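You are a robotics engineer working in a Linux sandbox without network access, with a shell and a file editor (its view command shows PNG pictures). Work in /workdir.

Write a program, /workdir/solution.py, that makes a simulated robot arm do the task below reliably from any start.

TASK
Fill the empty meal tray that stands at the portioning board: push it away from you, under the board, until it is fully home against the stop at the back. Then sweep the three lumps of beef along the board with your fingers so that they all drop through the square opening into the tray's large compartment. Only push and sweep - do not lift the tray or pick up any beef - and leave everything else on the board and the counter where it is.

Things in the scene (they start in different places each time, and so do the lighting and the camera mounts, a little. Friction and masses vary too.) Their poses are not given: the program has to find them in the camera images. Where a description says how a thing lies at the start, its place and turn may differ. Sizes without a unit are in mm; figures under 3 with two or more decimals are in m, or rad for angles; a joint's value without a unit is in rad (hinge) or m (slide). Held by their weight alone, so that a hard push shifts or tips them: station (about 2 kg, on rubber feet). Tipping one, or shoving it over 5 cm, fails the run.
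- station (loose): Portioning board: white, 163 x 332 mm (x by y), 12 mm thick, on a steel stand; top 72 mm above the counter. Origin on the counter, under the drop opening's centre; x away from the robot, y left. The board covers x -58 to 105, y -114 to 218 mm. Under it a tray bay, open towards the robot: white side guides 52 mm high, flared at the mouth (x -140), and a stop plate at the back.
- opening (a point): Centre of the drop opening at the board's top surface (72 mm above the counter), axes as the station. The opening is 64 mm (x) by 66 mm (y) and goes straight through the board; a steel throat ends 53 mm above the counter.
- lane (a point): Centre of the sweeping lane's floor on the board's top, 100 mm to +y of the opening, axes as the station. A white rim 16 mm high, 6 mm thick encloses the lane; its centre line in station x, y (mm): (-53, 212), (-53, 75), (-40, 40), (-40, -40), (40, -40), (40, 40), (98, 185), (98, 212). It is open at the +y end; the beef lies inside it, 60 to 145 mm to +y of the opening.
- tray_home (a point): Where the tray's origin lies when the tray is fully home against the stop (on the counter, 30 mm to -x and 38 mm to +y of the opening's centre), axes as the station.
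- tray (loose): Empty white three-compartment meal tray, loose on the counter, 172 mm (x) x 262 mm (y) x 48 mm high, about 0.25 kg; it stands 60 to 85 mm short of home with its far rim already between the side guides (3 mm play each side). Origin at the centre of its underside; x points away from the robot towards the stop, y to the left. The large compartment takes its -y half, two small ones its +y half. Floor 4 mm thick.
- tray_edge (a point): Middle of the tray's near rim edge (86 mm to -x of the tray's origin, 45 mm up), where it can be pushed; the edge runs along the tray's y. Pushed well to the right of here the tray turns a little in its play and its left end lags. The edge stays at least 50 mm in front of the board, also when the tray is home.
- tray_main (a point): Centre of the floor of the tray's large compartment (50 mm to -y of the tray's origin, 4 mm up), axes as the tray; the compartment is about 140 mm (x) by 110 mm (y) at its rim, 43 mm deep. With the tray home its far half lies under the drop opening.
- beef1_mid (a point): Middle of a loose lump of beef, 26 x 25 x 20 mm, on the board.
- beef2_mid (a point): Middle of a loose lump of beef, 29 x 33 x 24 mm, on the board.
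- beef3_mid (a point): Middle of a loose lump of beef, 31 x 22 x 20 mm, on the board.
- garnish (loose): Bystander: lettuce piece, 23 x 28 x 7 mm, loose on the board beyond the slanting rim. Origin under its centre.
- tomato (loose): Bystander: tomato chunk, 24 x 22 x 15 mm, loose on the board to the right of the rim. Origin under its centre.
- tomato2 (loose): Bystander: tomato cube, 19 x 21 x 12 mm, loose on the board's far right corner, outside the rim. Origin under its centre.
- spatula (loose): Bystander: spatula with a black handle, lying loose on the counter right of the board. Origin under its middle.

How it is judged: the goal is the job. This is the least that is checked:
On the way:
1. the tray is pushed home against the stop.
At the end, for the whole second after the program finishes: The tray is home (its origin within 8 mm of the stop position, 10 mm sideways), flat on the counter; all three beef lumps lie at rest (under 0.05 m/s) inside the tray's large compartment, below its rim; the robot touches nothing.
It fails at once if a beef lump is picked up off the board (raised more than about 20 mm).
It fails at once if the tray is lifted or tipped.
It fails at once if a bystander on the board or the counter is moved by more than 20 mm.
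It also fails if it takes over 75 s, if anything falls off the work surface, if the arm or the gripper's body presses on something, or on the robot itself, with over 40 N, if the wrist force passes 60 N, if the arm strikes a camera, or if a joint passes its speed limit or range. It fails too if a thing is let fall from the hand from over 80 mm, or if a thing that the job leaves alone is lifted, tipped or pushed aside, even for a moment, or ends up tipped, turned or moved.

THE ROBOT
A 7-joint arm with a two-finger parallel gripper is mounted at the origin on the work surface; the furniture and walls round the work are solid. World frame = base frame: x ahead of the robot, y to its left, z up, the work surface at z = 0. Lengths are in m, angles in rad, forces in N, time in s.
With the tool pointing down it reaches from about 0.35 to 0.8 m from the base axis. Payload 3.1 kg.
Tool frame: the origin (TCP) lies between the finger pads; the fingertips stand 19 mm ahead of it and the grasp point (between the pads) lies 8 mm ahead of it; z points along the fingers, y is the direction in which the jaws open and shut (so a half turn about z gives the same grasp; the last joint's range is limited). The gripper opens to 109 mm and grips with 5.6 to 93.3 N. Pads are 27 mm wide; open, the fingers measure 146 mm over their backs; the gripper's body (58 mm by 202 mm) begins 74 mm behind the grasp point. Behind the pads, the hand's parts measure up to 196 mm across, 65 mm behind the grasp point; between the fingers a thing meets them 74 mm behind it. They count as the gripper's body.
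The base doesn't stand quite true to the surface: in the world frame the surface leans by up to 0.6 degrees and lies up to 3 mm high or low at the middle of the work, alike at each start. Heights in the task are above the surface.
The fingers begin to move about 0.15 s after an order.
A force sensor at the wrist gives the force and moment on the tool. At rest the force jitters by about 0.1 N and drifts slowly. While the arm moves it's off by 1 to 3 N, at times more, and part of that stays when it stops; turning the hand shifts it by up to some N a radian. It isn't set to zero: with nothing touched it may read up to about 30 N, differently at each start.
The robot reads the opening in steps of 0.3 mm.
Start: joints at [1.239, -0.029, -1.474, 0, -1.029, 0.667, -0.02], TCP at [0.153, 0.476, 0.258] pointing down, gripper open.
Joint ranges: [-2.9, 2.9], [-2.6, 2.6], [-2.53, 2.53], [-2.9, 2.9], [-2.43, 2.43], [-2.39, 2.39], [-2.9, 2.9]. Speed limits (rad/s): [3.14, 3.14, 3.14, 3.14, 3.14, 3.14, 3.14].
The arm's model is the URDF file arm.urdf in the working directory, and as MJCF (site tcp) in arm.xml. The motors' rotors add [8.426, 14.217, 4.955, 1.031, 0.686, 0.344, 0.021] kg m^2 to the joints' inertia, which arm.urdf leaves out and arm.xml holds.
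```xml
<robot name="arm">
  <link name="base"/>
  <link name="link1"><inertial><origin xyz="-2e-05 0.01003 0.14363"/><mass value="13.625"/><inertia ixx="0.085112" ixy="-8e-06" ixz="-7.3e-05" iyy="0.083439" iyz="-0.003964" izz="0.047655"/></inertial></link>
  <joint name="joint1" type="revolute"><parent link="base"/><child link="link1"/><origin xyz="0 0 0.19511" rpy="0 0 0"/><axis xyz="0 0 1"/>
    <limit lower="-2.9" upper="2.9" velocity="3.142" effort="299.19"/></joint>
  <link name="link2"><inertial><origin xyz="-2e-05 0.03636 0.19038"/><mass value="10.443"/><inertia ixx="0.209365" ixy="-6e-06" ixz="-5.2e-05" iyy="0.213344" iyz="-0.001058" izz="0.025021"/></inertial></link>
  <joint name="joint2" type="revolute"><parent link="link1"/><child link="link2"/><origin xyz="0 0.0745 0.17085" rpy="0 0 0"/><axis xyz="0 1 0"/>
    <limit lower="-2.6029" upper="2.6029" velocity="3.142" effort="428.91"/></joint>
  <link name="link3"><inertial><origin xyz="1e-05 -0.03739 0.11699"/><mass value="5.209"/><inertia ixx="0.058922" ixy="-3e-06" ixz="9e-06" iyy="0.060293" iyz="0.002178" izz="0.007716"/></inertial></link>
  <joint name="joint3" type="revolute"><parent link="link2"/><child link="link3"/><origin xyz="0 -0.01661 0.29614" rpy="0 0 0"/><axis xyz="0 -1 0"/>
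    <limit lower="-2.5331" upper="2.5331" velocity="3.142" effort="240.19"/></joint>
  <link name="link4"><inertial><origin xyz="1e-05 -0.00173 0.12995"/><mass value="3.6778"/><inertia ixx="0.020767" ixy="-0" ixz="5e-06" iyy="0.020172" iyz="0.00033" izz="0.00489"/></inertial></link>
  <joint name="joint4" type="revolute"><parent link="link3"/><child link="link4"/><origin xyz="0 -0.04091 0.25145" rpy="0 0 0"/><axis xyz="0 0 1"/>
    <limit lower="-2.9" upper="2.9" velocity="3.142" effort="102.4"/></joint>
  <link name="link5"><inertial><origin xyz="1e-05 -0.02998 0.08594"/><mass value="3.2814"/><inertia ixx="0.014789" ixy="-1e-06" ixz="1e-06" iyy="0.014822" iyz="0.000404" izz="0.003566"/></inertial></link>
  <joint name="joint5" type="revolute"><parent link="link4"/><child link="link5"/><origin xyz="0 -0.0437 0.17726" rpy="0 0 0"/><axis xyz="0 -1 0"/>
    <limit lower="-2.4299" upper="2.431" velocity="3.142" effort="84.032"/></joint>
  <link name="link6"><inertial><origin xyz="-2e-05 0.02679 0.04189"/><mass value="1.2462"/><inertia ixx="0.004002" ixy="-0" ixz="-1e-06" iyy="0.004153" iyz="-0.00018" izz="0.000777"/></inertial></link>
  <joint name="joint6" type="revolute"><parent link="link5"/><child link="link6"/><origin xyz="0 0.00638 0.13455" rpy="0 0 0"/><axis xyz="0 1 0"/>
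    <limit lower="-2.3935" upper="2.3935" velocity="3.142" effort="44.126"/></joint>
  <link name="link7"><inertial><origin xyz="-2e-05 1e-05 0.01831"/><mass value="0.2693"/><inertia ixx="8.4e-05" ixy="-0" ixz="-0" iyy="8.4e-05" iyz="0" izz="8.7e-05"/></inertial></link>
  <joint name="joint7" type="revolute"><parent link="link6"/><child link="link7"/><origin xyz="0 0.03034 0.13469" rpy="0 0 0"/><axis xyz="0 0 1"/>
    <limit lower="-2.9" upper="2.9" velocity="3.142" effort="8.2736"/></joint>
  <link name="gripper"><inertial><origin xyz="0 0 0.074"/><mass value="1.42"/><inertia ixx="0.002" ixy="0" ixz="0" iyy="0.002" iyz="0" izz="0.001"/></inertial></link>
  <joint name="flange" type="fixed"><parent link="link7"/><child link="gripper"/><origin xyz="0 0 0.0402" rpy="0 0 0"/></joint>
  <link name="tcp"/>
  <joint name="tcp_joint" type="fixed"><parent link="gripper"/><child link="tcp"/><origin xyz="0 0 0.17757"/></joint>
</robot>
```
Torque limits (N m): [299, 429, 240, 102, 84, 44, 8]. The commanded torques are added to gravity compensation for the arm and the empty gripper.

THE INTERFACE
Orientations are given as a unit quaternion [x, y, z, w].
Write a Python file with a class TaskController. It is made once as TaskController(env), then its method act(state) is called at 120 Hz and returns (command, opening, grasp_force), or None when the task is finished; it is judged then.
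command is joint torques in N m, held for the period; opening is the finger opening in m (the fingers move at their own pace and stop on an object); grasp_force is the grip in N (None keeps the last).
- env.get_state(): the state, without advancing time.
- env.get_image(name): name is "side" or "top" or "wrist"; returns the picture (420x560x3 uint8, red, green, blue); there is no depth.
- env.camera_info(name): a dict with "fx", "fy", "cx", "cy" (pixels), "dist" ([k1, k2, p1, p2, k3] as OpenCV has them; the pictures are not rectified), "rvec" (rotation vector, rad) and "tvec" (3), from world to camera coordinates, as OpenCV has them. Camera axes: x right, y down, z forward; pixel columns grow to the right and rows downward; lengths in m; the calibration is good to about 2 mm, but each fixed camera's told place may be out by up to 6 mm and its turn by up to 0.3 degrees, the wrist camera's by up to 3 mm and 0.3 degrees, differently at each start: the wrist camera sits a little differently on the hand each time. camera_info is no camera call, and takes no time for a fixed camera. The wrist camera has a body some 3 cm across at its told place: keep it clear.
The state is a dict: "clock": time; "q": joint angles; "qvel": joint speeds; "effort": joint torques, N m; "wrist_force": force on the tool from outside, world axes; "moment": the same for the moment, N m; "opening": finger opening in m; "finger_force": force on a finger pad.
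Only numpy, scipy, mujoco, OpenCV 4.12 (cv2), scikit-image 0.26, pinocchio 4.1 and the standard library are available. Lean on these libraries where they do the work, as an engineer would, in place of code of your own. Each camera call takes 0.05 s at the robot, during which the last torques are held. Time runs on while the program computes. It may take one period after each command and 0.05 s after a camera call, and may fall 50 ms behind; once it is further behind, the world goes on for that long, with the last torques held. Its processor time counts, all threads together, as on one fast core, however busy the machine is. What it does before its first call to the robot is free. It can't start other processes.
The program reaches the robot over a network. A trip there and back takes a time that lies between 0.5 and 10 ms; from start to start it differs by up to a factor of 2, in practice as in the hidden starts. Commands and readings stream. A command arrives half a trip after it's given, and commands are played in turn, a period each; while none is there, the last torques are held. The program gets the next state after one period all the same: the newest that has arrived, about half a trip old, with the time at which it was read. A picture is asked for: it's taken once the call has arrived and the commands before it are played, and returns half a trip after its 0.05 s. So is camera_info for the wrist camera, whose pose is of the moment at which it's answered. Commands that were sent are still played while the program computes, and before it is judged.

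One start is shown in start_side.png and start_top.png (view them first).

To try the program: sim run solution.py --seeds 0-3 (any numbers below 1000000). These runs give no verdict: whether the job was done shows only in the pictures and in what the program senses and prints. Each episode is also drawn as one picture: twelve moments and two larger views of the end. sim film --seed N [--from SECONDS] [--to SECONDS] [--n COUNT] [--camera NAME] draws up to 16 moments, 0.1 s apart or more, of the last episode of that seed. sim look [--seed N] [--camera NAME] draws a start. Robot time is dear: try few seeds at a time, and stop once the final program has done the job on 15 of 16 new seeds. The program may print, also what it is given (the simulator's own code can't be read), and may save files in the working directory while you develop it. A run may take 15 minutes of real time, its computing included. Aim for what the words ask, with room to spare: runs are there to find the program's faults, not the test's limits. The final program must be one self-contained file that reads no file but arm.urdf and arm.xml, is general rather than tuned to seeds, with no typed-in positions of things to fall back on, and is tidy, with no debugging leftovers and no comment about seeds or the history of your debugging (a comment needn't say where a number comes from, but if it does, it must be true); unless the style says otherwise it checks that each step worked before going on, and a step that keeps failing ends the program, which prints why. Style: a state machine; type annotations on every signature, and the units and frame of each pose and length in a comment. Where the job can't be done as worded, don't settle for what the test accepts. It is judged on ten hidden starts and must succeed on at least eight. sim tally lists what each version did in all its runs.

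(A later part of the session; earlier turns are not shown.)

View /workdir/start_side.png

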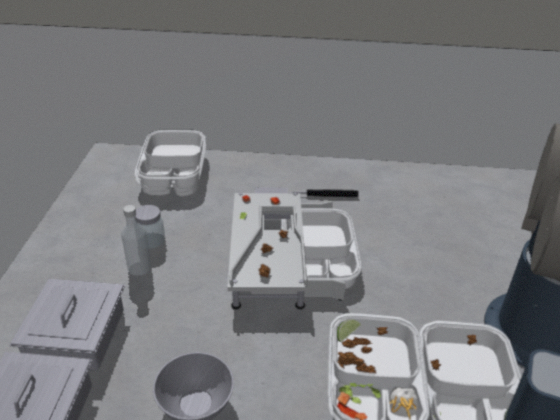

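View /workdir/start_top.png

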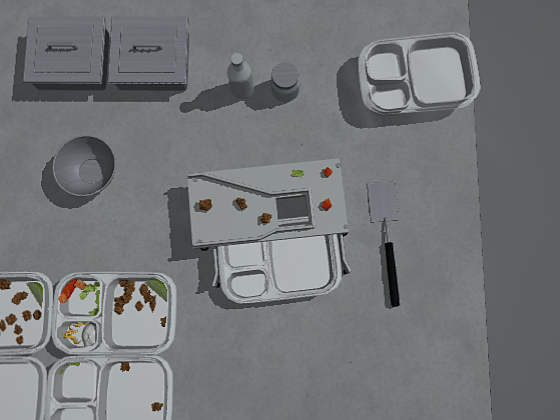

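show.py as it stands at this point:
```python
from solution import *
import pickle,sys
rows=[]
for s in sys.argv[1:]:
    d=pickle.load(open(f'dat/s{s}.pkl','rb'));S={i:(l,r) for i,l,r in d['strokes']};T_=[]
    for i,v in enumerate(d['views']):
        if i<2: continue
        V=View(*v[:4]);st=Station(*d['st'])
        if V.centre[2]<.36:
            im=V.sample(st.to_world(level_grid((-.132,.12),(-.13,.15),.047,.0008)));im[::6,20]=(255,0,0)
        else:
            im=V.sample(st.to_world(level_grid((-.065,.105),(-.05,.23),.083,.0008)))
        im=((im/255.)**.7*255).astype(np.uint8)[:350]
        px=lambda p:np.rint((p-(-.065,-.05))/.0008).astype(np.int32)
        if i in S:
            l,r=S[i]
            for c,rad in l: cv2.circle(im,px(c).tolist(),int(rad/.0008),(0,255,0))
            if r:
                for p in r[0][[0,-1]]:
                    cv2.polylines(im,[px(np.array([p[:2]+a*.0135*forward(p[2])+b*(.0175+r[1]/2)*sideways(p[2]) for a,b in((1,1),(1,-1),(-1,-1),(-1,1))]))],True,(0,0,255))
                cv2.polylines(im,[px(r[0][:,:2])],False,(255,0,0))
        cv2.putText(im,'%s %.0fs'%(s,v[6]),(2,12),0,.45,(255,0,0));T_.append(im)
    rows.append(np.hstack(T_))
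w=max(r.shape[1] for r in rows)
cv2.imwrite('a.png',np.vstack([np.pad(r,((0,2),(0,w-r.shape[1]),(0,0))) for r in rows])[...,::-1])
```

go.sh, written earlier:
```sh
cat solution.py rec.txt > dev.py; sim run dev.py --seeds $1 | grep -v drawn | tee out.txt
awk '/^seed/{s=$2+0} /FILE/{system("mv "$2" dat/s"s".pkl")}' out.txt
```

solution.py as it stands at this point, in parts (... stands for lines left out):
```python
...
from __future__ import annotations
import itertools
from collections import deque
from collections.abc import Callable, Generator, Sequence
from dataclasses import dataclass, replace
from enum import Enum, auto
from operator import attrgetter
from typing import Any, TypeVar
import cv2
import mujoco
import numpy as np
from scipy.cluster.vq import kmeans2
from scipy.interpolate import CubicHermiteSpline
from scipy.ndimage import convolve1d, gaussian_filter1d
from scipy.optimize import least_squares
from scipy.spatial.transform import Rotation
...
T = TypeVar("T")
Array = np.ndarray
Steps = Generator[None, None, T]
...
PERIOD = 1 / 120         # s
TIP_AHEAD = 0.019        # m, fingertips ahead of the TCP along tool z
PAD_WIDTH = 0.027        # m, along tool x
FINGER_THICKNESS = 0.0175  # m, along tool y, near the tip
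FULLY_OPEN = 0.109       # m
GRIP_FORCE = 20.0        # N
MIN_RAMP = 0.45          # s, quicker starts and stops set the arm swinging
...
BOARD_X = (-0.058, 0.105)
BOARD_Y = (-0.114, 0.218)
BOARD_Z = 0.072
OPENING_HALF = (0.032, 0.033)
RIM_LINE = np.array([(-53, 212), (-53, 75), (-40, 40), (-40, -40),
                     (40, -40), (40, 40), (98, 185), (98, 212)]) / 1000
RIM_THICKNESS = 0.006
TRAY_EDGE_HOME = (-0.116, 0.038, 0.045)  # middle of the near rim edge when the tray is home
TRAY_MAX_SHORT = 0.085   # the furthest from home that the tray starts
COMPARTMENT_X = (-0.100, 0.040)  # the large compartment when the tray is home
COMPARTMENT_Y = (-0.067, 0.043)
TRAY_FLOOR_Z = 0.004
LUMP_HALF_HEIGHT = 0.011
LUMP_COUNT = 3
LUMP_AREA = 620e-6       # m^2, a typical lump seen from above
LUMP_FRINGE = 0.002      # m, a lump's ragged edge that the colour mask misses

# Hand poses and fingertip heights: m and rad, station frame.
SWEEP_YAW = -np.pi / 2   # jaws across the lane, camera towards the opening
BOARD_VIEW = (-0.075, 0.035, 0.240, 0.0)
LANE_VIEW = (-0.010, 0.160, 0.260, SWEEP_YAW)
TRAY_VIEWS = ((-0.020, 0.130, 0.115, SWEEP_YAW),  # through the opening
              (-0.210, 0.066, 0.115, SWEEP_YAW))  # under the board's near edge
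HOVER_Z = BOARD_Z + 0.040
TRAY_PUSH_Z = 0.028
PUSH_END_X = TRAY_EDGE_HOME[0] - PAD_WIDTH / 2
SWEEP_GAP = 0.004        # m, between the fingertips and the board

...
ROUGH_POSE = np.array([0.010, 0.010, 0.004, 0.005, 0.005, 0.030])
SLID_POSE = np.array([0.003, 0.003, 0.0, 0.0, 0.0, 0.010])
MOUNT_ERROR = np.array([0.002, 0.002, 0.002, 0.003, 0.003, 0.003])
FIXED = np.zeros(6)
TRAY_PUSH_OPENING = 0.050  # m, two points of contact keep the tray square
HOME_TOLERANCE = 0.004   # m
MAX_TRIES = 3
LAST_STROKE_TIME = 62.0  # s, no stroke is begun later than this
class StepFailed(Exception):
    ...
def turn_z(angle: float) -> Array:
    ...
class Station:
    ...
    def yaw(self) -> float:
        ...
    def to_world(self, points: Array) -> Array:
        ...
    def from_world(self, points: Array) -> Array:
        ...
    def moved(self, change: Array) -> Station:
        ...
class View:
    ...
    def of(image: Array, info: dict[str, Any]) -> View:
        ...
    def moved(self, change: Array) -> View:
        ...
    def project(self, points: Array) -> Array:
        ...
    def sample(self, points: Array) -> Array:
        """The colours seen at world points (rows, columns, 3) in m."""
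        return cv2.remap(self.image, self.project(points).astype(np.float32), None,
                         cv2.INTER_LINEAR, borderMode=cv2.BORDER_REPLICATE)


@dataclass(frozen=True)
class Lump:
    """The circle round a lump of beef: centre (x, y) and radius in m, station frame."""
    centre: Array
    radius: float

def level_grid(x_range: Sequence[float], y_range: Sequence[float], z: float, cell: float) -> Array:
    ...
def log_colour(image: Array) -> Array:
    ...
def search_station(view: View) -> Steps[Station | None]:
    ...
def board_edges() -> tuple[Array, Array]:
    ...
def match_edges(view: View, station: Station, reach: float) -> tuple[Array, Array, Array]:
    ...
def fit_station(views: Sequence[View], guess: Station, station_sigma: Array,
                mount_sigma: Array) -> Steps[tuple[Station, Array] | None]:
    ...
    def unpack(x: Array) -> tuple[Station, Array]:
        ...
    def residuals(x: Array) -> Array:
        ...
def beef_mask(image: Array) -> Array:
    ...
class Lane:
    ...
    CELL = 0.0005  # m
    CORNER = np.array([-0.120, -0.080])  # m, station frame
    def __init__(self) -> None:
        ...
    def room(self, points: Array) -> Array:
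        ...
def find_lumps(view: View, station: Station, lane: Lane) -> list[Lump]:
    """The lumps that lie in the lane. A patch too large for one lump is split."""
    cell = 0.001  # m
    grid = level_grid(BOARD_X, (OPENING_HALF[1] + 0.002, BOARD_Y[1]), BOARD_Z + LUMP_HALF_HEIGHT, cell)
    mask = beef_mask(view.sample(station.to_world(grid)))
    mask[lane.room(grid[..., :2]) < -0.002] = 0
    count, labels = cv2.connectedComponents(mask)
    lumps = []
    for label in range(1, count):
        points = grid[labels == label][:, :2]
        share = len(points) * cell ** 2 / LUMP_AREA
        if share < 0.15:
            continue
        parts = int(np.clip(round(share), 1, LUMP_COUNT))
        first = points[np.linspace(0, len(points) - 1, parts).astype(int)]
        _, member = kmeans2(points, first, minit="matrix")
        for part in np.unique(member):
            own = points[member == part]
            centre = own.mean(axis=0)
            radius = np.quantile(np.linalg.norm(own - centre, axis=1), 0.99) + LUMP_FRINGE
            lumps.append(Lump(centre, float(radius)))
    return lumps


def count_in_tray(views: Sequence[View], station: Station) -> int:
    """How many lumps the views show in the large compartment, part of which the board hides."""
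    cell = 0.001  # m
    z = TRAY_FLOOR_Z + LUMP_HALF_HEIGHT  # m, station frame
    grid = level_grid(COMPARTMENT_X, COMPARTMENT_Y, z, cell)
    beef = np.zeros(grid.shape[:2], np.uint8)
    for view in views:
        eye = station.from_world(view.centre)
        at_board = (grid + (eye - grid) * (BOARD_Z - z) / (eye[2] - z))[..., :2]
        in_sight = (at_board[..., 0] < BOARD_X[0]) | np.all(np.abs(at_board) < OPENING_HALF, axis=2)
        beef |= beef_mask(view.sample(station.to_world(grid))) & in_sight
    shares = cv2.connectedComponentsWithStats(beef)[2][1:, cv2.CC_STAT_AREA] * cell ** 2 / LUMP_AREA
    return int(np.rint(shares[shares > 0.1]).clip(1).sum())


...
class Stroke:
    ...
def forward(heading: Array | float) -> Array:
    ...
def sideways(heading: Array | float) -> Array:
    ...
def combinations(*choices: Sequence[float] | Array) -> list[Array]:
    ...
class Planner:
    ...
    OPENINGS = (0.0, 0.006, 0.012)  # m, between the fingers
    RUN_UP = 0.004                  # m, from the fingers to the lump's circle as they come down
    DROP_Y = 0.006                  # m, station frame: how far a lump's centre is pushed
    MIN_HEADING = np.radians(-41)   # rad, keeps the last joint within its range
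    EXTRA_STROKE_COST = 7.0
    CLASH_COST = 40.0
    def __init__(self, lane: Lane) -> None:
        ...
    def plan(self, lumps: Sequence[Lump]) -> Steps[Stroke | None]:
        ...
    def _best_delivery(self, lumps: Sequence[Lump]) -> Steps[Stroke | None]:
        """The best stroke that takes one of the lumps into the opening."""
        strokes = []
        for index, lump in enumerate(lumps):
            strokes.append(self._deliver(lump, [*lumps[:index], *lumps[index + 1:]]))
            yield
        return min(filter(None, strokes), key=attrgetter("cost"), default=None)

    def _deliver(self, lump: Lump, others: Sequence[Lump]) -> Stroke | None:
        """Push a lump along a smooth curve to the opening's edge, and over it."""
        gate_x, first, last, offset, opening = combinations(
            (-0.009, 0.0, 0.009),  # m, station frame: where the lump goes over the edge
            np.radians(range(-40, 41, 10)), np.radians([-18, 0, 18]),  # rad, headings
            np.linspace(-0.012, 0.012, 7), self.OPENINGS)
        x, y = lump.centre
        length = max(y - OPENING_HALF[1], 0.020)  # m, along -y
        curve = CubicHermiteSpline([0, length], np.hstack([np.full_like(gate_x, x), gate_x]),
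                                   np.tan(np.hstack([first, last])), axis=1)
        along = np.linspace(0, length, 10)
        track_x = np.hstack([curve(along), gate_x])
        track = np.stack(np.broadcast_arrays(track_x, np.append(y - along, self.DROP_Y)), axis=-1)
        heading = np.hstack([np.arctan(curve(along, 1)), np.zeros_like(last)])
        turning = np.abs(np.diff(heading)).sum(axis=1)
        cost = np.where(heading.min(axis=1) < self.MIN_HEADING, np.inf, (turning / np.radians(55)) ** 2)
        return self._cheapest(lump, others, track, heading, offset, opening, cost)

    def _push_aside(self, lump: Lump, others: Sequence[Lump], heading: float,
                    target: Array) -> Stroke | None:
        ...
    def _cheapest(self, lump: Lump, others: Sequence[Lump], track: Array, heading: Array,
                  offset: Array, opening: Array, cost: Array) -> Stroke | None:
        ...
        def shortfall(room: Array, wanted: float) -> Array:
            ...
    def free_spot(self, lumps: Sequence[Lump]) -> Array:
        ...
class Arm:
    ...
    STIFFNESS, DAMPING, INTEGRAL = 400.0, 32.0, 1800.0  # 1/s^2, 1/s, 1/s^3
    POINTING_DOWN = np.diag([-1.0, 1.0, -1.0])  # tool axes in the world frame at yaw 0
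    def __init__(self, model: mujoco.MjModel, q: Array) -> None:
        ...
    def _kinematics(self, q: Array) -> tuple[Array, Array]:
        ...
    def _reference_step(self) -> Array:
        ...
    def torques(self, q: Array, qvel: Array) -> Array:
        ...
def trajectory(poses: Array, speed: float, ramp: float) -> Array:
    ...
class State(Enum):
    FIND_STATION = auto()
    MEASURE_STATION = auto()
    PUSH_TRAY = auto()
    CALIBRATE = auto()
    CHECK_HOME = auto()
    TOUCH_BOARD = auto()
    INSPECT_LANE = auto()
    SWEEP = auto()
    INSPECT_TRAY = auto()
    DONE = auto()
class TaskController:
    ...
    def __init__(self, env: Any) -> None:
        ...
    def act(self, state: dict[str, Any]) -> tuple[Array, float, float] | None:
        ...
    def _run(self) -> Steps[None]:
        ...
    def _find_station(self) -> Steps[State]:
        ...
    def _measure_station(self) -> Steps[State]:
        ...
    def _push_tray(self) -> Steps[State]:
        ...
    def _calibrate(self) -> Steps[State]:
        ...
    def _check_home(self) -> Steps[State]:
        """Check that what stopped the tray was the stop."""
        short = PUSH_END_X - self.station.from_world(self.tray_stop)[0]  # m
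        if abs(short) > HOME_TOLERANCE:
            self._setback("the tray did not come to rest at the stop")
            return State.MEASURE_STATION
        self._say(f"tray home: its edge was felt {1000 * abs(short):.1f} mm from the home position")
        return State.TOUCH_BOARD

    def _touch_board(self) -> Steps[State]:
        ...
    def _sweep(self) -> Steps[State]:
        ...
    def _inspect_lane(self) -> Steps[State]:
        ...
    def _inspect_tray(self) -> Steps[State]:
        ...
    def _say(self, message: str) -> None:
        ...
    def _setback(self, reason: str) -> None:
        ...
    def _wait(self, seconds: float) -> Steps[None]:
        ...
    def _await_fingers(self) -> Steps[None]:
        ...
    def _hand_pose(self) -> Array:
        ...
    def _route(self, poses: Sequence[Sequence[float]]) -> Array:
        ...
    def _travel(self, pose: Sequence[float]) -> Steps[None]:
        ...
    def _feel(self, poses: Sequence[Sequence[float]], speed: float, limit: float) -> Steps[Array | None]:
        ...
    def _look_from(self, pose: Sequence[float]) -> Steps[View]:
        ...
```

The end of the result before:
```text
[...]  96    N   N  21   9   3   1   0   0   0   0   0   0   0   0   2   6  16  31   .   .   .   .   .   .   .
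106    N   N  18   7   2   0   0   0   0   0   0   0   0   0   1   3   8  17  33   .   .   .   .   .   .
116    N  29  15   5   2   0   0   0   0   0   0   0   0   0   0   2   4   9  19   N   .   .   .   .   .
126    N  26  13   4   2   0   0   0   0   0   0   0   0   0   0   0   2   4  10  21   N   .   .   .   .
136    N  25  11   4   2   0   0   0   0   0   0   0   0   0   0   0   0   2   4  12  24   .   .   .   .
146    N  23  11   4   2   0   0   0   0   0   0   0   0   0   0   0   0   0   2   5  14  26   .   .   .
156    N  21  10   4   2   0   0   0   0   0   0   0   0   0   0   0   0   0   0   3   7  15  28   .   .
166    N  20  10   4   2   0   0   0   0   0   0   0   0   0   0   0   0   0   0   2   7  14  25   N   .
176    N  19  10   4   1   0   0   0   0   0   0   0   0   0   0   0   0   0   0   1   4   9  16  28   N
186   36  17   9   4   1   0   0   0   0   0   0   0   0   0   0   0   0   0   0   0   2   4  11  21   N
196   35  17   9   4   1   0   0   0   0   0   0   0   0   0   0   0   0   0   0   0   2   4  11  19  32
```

```bash
cd /workdir; sed -n 1,7p ed.py > e2.py; cp e2.py edh.py; cat >> e2.py <<'E'
span("        gate_x, first, last","        length = max",'''        x, y = lump.centre
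        gates, offsets, slants = (-0.009, 0.0, 0.009), np.linspace(-0.012, 0.012, 7), [0.0]
        if self.lane.room(lump.centre) < 0.017:  # by the rim: let the rim guide it
            gates, offsets = np.sign(x) * np.array([0.009, 0.024]), -np.sign(x) * np.linspace(0, 0.018, 7)
            slants = np.sign(x) * np.radians([0, 15, 30])
        # gate_x (m, station frame): where the lump goes over the edge; first, last (rad): the
        # track's heading at its ends; slant (rad): the fingers' turn from the track at the start.
        gate_x, first, last, slant, offset, opening = combinations(
            gates, np.radians(range(-40, 41, 10)), np.radians([-18, 0, 18]), slants, offsets, self.OPENINGS)
''')
span("        heading = np.hstack([np.arctan","        return self._cheapest",'''        heading = np.hstack([np.arctan(curve(along, 1)) + slant * (1 - along / length), np.zeros_like(last)])
        turning = np.abs(np.diff(heading)).sum(axis=1)
        cost = (turning / np.radians(55)) ** 2 + (slant[:, 0] / np.radians(8)) ** 2
        cost[heading.min(axis=1) < self.MIN_HEADING] = np.inf
''')
open('solution.py','w').write(s)
E
python e2.py;OMP_NUM_THREADS=1 python t.py; sh go.sh 4-7; python show.py 4 5 6 7
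```

View /workdir/a.png

```text
Counter({'ddd': 113, 'dadd': 15, 'adadd': 10, 'addd': 8, 'dXd': 2, 'adXd': 2}) (195, 118.4)
 36    .   .   .  22   N   9   2   2   0   1   2   9  31  22   .   .   .   .   .   .   .   .   .   .   .
 46    .   .   .  19  25   5   2   0   0   0   2   4  24  19   .   .   .   .   .   .   .   .   .   .   .
 56    .   .  24  19  15   3   2   0   0   0   2   2  11  19  22   .   .   .   .   .   .   .   .   .   .
 66    .  33  21  22   5   2   0   0   0   0   0   2   4  12  18  25   .   .   .   .   .   .   .   .   .
 76    .  24  32  13   4   2   0   0   0   0   0   0   2   4  14  17  29   .   .   .   .   .   .   .   .
 86   35  23  25  11   4   2   0   0   0   0   0   0   0   2   4  15  17   .   .   .   .   .   .   .   .
 96   32  22  21   9   3   1   0   0   0   0   0   0   0   0   2   6  16  20   .   .   .   .   .   .   .
106   29  19  18   7   2   0   0   0   0   0   0   0   0   0   1   3   8  12  22   .   .   .   .   .   .
116   28  17  15   5   2   0   0   0   0   0   0   0   0   0   0   2   4   9  14  24   .   .   .   .   .
126   28  16  13   4   2   0   0   0   0   0   0   0   0   0   0   0   2   4  10  15  27   .   .   .   .
136   27  15  11   4   2   0   0   0   0   0   0   0   0   0   0   0   0   2   4  12  17   .   .   .   .
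146   27  15  11   4   2   0   0   0   0   0   0   0   0   0   0   0   0   0   2   5  14  19   .   .   .
156   27  15  10   4   2   0   0   0   0   0   0   0   0   0   0   0   0   0   0   3   7  12  21   .   .
166   27  14  10   4   2   0   0   0   0   0   0   0   0   0   0   0   0   0   0   2   7  14  13  24   .
176   26  14  10   4   1   0   0   0   0   0   0   0   0   0   0   0   0   0   0   1   4   9  16  17  30
186   26  14   9   4   1   0   0   0   0   0   0   0   0   0   0   0   0   0   0   0   2   4  11  21  23
196   26  14   9   4   1   0   0   0   0   0   0   0   0   0   0   0   0   0   0   0   2   4  11  19  17
seed 4: stopped at 13.52 s: the program stopped with an error, or used up its computing time (13.52 s)
  peaks (forces smoothed over 0.04 s; joint_speed as a share of its limit): {'wrist_N': 6.02, 'joint_speed': 0.56}
  printed:
    Traceback (most recent call last):
      File "/workdir/dev.py", line 855, in act
        r=super().act(st)
      File "/workdir/dev.py", line 614, in act
        next(self.steps)
        ~~~~^^^^^^^^^^^^
      File "/workdir/dev.py", line 634, in _run
        state = yield from handlers[state]()
                ^^^^^^^^^^^^^^^^^^^^^^^^^^^^
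    TypeError: 'State' object is not iterable
    [ 13.5 s] tray home: its edge was felt 0.8 mm from the home position
seed 5: stopped at 13.82 s: the program stopped with an error, or used up its computing time (13.82 s)
  peaks (forces smoothed over 0.04 s; joint_speed as a share of its limit): {'wrist_N': 5.18, 'joint_speed': 0.56}
  printed:
    Traceback (most recent call last):
      File "/workdir/dev.py", line 855, in act
        r=super().act(st)
      File "/workdir/dev.py", line 614, in act
        next(self.steps)
        ~~~~^^^^^^^^^^^^
      File "/workdir/dev.py", line 634, in _run
        state = yield from handlers[state]()
                ^^^^^^^^^^^^^^^^^^^^^^^^^^^^
    TypeError: 'State' object is not iterable
    [ 13.8 s] tray home: its edge was felt 0.8 mm from the home position
seed 6: stopped at 13.88 s: the program stopped with an error, or used up its computing time (13.88 s)
  peaks (forces smoothed over 0.04 s; joint_speed as a share of its limit): {'wrist_N': 5.12, 'joint_speed': 0.56}
  printed:
    Traceback (most recent call last):
      File "/workdir/dev.py", line 855, in act
        r=super().act(st)
      File "/workdir/dev.py", line 614, in act
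        next(self.steps)
        ~~~~^^^^^^^^^^^^
      File "/workdir/dev.py", line 634, in _run
        state = yield from handlers[state]()
                ^^^^^^^^^^^^^^^^^^^^^^^^^^^^
    TypeError: 'State' object is not iterable
    [ 13.9 s] tray home: its edge was felt 0.1 mm from the home position
seed 7: stopped at 13.92 s: the program stopped with an error, or used up its computing time (13.92 s)
  peaks (forces smoothed over 0.04 s; joint_speed as a share of its limit): {'wrist_N': 5.46, 'joint_speed': 0.57}
  printed:
    Traceback (most recent call last):
      File "/workdir/dev.py", line 855, in act
        r=super().act(st)
      File "/workdir/dev.py", line 614, in act
        next(self.steps)
        ~~~~^^^^^^^^^^^^
      File "/workdir/dev.py", line 634, in _run
        state = yield from handlers[state]()
                ^^^^^^^^^^^^^^^^^^^^^^^^^^^^
    TypeError: 'State' object is not iterable
    [ 13.9 s] tray home: its edge was felt 0.5 mm from the home position
4 run
Traceback (most recent call last):
  File "/workdir/show.py", line 5, in <module>
    d=pickle.load(open(f'dat/s{s}.pkl','rb'));S={i:(l,r) for i,l,r in d['strokes']};T_=[]
                  ~~~~^^^^^^^^^^^^^^^^^^^^^^
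FileNotFoundError: [Errno 2] No such file or directory: 'dat/s6.pkl'
```

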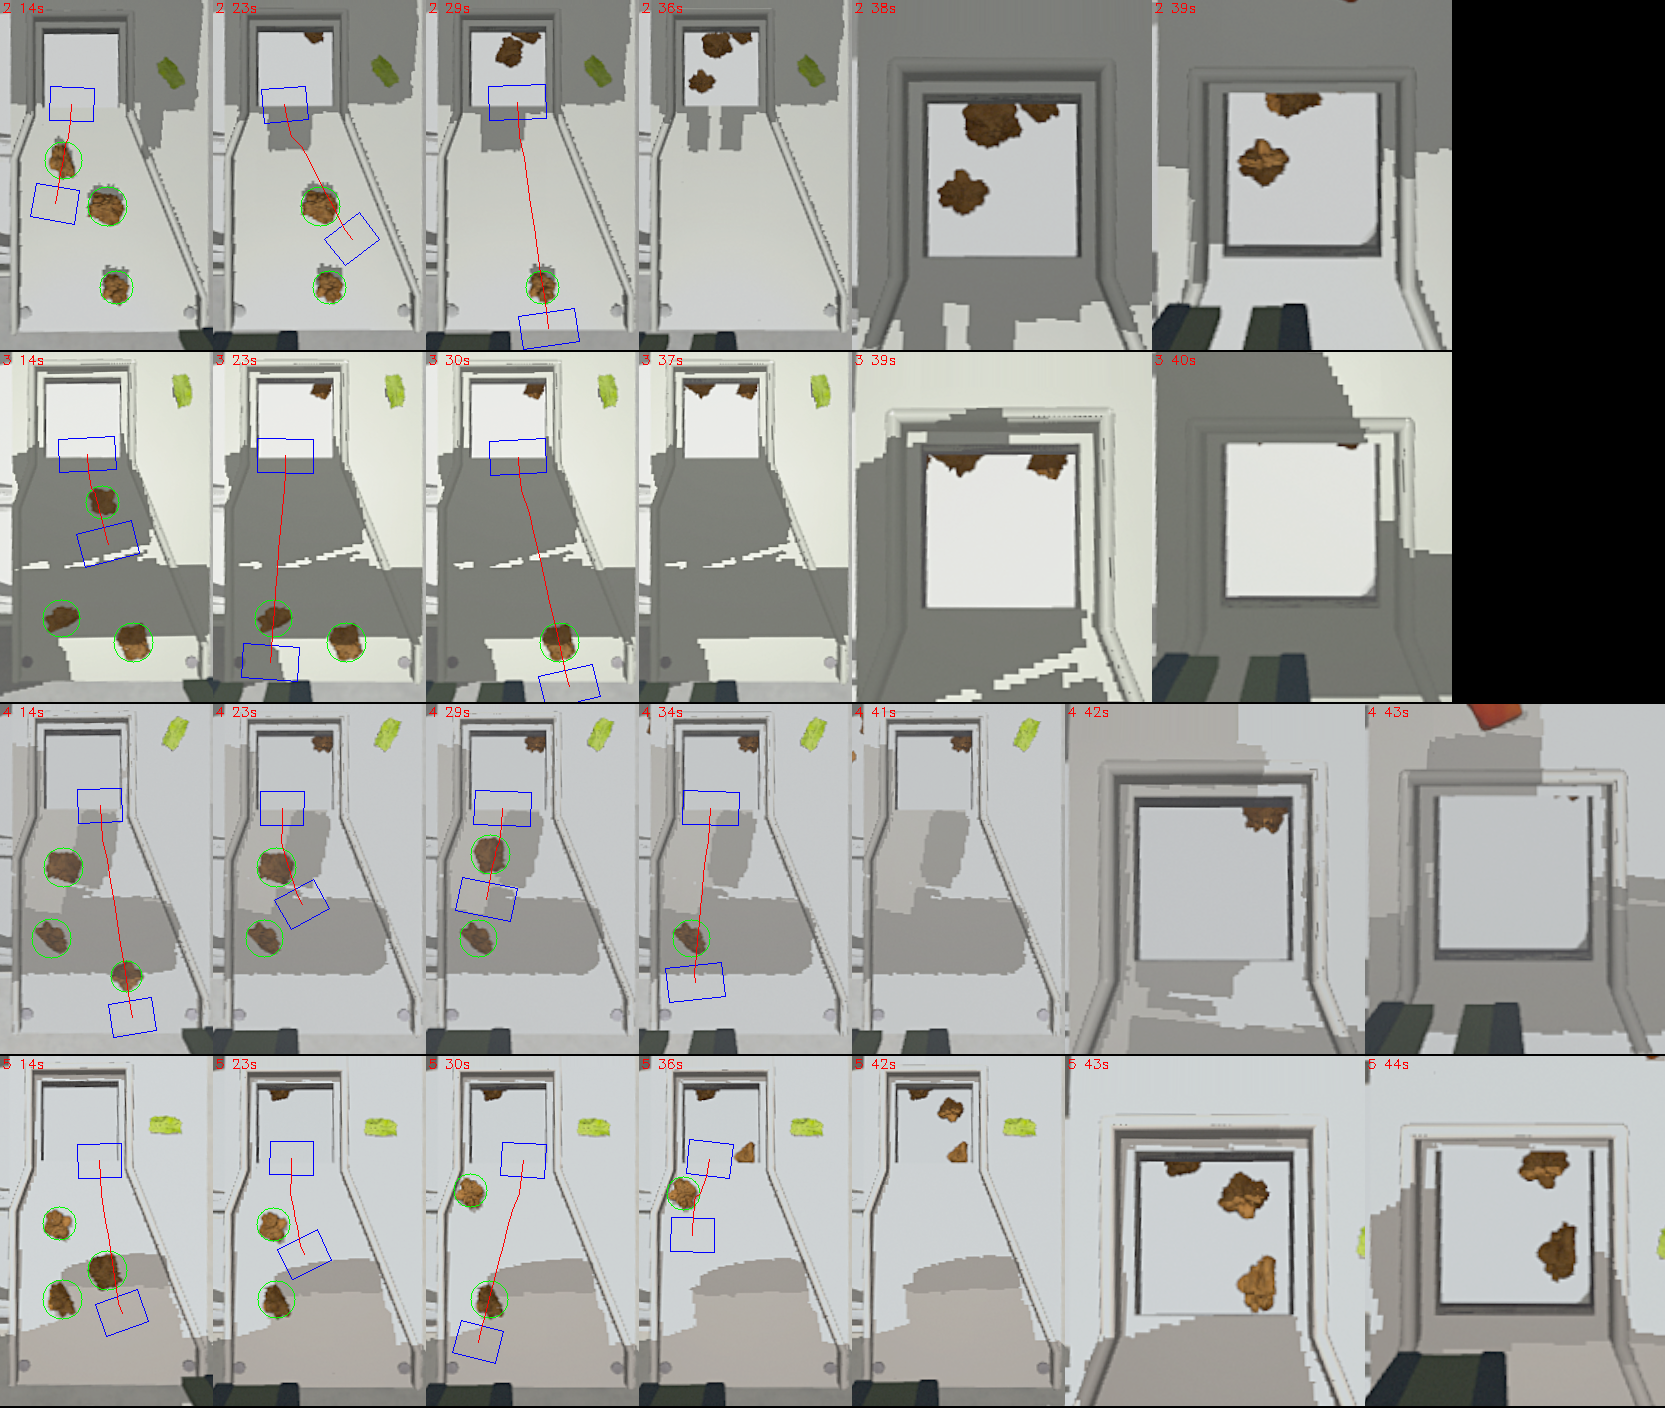

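```bash
cd /workdir; cp edh.py e2.py; cat >> e2.py <<'E'
rep('''was the stop."""\n''','''was the stop."""\n        yield\n''')
rep("< 0.017:","< 0.018:")
rep("""*lumps[index + 1:]]))
            yield
""","""*lumps[index + 1:]]))
            yield from itertools.repeat(None, 2)
""")
rep("[:40]:","[:30]:")
open('solution.py','w').write(s)
E
python e2.py; rm a.png; sh go.sh 4-5; python show.py 4 5
```

View /workdir/a.png

```text
seed 4: ran (40.98 s, 0.05 s of it while the program computed)
  peaks (forces smoothed over 0.04 s; joint_speed as a share of its limit): {'wrist_N': 6.02, 'joint_speed': 0.56}
  printed:
    [ 13.5 s] tray home: its edge was felt 0.8 mm from the home position
    [ 17.4 s] plan [([-15.0, 80.0], 16), ([-24.0, 137.0], 16), ([35.0, 168.0], 14)] cost 6.7 n 12 open 0.006 clear True gate -5
    [ 23.3 s] 2 lump(s) left on the board
    [ 23.3 s] plan [([-24.0, 137.0], 16), ([35.0, 168.0], 14)] cost 0.1 n 12 open 0.012 clear True gate 0
    [ 30.2 s] 1 lump(s) left on the board
    [ 30.2 s] plan [([-24.0, 137.0], 16)] cost 4.0 n 12 open 0.006 clear True gate -5
    [ 36.6 s] 0 lump(s) left on the board
    [ 39.3 s] done: the lane is empty and the beef is seen in the large compartment
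    FILE dat/r_1799215915875_81964.pkl q7max 2.23 boardz 74.2 [657.8 -82.   -1.8] [ 0.6  0.4  0.1 -0.5  0.2  0.1]
seed 5: ran (47.12 s, 0.07 s of it while the program computed)
  peaks (forces smoothed over 0.04 s; joint_speed as a share of its limit): {'wrist_N': 5.18, 'joint_speed': 0.56}
  printed:
    [ 13.8 s] tray home: its edge was felt 0.8 mm from the home position
    [ 17.9 s] plan [([-17.0, 84.0], 14), ([20.0, 121.0], 16), ([-15.0, 144.0], 16)] cost 7.8 n 12 open 0.006 clear True gate 4
    [ 23.6 s] 2 lump(s) left on the board
    [ 24.8 s] plan [([-17.0, 84.0], 14), ([-15.0, 144.0], 16)] cost 10.0 n 6 open 0.012 clear True gate -5
    [ 30.4 s] 2 lump(s) left on the board
    [ 30.4 s] plan [([-17.0, 84.0], 14), ([-22.0, 148.0], 16)] cost 2.9 n 12 open 0.012 clear True gate -5
    [ 36.2 s] 1 lump(s) left on the board
    [ 36.2 s] plan [([-21.0, 148.0], 16)] cost 2.0 n 12 open 0.012 clear True gate -5
    [ 42.8 s] 0 lump(s) left on the board
    [ 45.5 s] the lane is empty, but only 2 of 3 lumps can be made out in the large compartment; the board may hide the rest
    FILE dat/r_1799215922141_281916.pkl q7max 1.62 boardz 72.9 [ 6.294e+02 -2.819e+02  6.000e-01] [-1.2  1.2  0.3 -1.3 -1.3 -0.4]
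2 run
```

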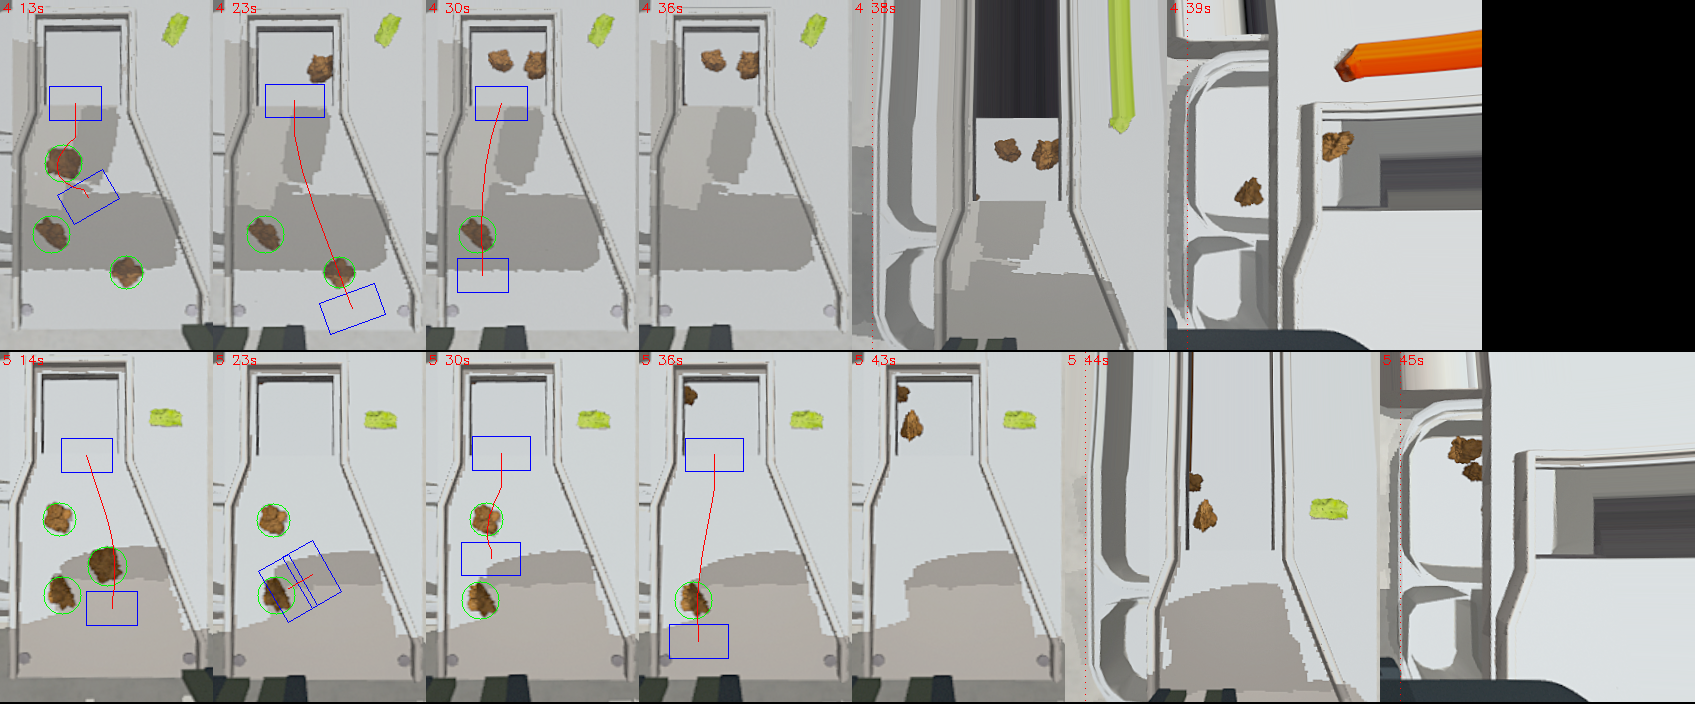

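```bash
cd /workdir; cp edh.py e2.py; cat >> e2.py <<'E'
rep("(-0.020, 0.130, 0.115, SWEEP_YAW)","(-0.025, 0.114, 0.125, SWEEP_YAW)")
rep("(-0.010, 0.160, 0.260, SWEEP_YAW)","(-0.010, 0.176, 0.285, SWEEP_YAW)")
rep("cv2.INTER_LINEAR, borderMode=cv2.BORDER_REPLICATE)\n\n\n","""cv2.INTER_LINEAR, borderMode=cv2.BORDER_REPLICATE)

    def covers(self, points: Array) -> Array:
        \"\"\"Whether world points (..., 3) in m fall within the picture.\"\"\"
        pixels = self.project(points)
        return np.all((pixels >= 0) & (pixels < self.image.shape[1::-1]), axis=-1)


""")
rep("    beef = np.zeros(grid","    world = station.to_world(grid)\n    beef = np.zeros(grid")
rep("view.sample(station.to_world(grid))) & in_sight","view.sample(world)) & in_sight & view.covers(world)")
open('solution.py','w').write(s)
E
python e2.py; cat > u.py <<'E'
from solution import *
import pickle,sys
L=Lane()
for s in sys.argv[1:]:
    d=pickle.load(open(f'dat/s{s}.pkl','rb'))
    for v in d['views'][3:-1]+d['views'][2:3]:
        V=View(*v[:4]);st=Station(*v[4:6])
        g=level_grid(BOARD_X,(.035,.218),.083,.001);m=beef_mask(V.sample(st.to_world(g)));m[L.room(g[...,:2])<-.002]=0
        print(s,np.round(st.origin*1e3,1),round(np.degrees(st.yaw),2),cv2.connectedComponentsWithStats(m)[2][1:,4])
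E
python u.py 2 3 4 5
```

```text
2 [ 6.198e+02 -1.162e+02  6.000e-01] -5.73 [542 367]
2 [ 6.198e+02 -1.159e+02  6.000e-01] -5.66 [357]
2 [ 6.198e+02 -1.158e+02  6.000e-01] -5.64 []
2 [ 6.199e+02 -1.160e+02  6.000e-01] -5.67 []
2 [ 6.181e+02 -1.169e+02  6.000e-01] -5.74 [367 541 354]
3 [ 618.7 -302.     2.9] 1.18 [354 530]
3 [ 618.9 -302.     2.9] 1.2 [531]
3 [ 618.8 -302.     2.9] 1.2 []
3 [ 618.8 -301.9    2.9] 1.21 []
3 [ 618.9 -301.5    2.8] 1.19 [359 345 531]
4 [657.8 -81.8  -1.8] -5.58 [333 348]
4 [657.9 -81.7  -1.8] -5.57 [341]
4 [658.  -81.8  -1.8] -5.58 []
4 [657.8 -82.   -1.8] -5.58 []
4 [658.6 -81.2  -1.8] -5.58 [502 343 351]
5 [ 6.295e+02 -2.819e+02  6.000e-01] -3.07 [354 360]
5 [ 6.293e+02 -2.819e+02  6.000e-01] -3.04 [353 374]
5 [ 6.294e+02 -2.819e+02  6.000e-01] -3.05 [377]
5 [ 6.294e+02 -2.819e+02  6.000e-01] -3.04 []
5 [ 6.294e+02 -2.819e+02  6.000e-01] -3.05 []
5 [ 631.1 -283.9    0.7] -3.05 [354 525 375]
```

```bash
cd /workdir; sed -i 's/LUMP_AREA = 620e-6/LUMP_AREA = 415e-6/; s/if share < 0.15/if share < 0.2/' solution.py; rm a.png; sh go.sh 6-9; python show.py 6 7 8 9
```

View /workdir/a.png

```text
seed 6: ran (41.81 s, 0.05 s of it while the program computed)
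  peaks (forces smoothed over 0.04 s; joint_speed as a share of its limit): {'wrist_N': 5.12, 'joint_speed': 0.56}
  printed:
    [ 13.9 s] tray home: its edge was felt 0.1 mm from the home position
    [ 18.5 s] plan [([-4.0, 67.0], 16), ([18.0, 112.0], 14), ([-21.0, 144.0], 16)] cost 3.4 n 12 open 0.006 clear True gate 9
    [ 24.2 s] 2 lump(s) left on the board
    [ 24.2 s] plan [([18.0, 112.0], 14), ([-21.0, 144.0], 17)] cost 0.1 n 12 open 0.012 clear True gate 0
    [ 30.6 s] 1 lump(s) left on the board
    [ 30.6 s] plan [([-21.0, 144.0], 17)] cost 1.9 n 12 open 0.012 clear True gate -5
    [ 37.4 s] 0 lump(s) left on the board
    [ 40.2 s] done: the lane is empty and the beef is seen in the large compartment
    FILE dat/r_1799216159211_135143.pkl q7max 1.95 boardz 69.6 [ 687.9 -135.1    2.9] [-0.  -0.1 -0.  -0.1 -0.1 -0. ]
seed 7: ran (41.18 s, 0.05 s of it while the program computed)
  peaks (forces smoothed over 0.04 s; joint_speed as a share of its limit): {'wrist_N': 5.46, 'joint_speed': 0.57}
  printed:
    [ 13.9 s] tray home: its edge was felt 0.2 mm from the home position
    [ 18.3 s] plan [([1.0, 55.0], 14), ([29.0, 106.0], 16), ([-11.0, 145.0], 16)] cost 1.9 n 12 open 0.006 clear True gate 9
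    [ 23.6 s] 2 lump(s) left on the board
    [ 23.7 s] plan [([29.0, 103.0], 16), ([-11.0, 141.0], 17)] cost 0.6 n 12 open 0.012 clear True gate 0
    [ 30.0 s] 1 lump(s) left on the board
    [ 30.0 s] plan [([-11.0, 144.0], 16)] cost 0.0 n 12 open 0.012 clear True gate 0
    [ 36.8 s] 0 lump(s) left on the board
    [ 39.5 s] the lane is empty, but only 2 of 3 lumps can be made out in the large compartment; the board may hide the rest
    FILE dat/r_1799216160159_193380.pkl q7max 1.88 boardz 71.1 [ 618.5 -193.4    1.6] [ 0.9 -0.4 -0.1  0.1  0.2  0.1]
seed 8: ran (42.78 s, 0.06 s of it while the program computed)
  peaks (forces smoothed over 0.04 s; joint_speed as a share of its limit): {'wrist_N': 5.54, 'joint_speed': 0.58}
  printed:
    [ 13.9 s] tray home: its edge was felt 0.0 mm from the home position
    [ 18.3 s] plan [([16.0, 104.0], 16), ([-25.0, 127.0], 17), ([51.0, 190.0], 14)] cost 0.1 n 12 open 0.012 clear True gate 0
    [ 24.3 s] 2 lump(s) left on the board
    [ 24.3 s] plan [([-25.0, 128.0], 17), ([51.0, 190.0], 14)] cost 0.2 n 12 open 0.012 clear True gate 0
    [ 31.8 s] 1 lump(s) left on the board
    [ 31.8 s] plan [([-25.0, 128.0], 17)] cost 4.7 n 12 open 0.006 clear True gate -5
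    [ 38.4 s] 0 lump(s) left on the board
    [ 41.1 s] done: the lane is empty and the beef is seen in the large compartment
    FILE dat/r_1799216165710_143712.pkl q7max 1.97 boardz 71.2 [ 620.8 -143.7    1.4] [ 0.4 -0.4 -0.1 -0.1 -0.3 -0.1]
seed 9: ran (42.57 s, 0.07 s of it while the program computed)
  peaks (forces smoothed over 0.04 s; joint_speed as a share of its limit): {'wrist_N': 5.18, 'joint_speed': 0.58}
  printed:
    [ 14.0 s] tray home: its edge was felt 0.1 mm from the home position
    [ 18.4 s] plan [([-14.0, 68.0], 15), ([24.0, 125.0], 16), ([31.0, 178.0], 14)] cost 1.8 n 12 open 0.006 clear True gate -9
    [ 23.8 s] 2 lump(s) left on the board
    [ 23.8 s] plan [([25.0, 126.0], 16), ([31.0, 177.0], 14)] cost 7.9 n 12 open 0.006 clear True gate -4
    [ 30.9 s] 1 lump(s) left on the board
    [ 30.9 s] plan [([31.0, 177.0], 14)] cost 0.1 n 12 open 0.012 clear True gate 0
    [ 38.1 s] 0 lump(s) left on the board
    [ 40.9 s] the lane is empty, but only 2 of 3 lumps can be made out in the large compartment; the board may hide the rest
    FILE dat/r_1799216158661_292297.pkl q7max 1.76 boardz 70.4 [ 599.1 -292.3    2.7] [-0.7  0.9  0.3 -1.2 -0.9 -0.3]
4 run
```

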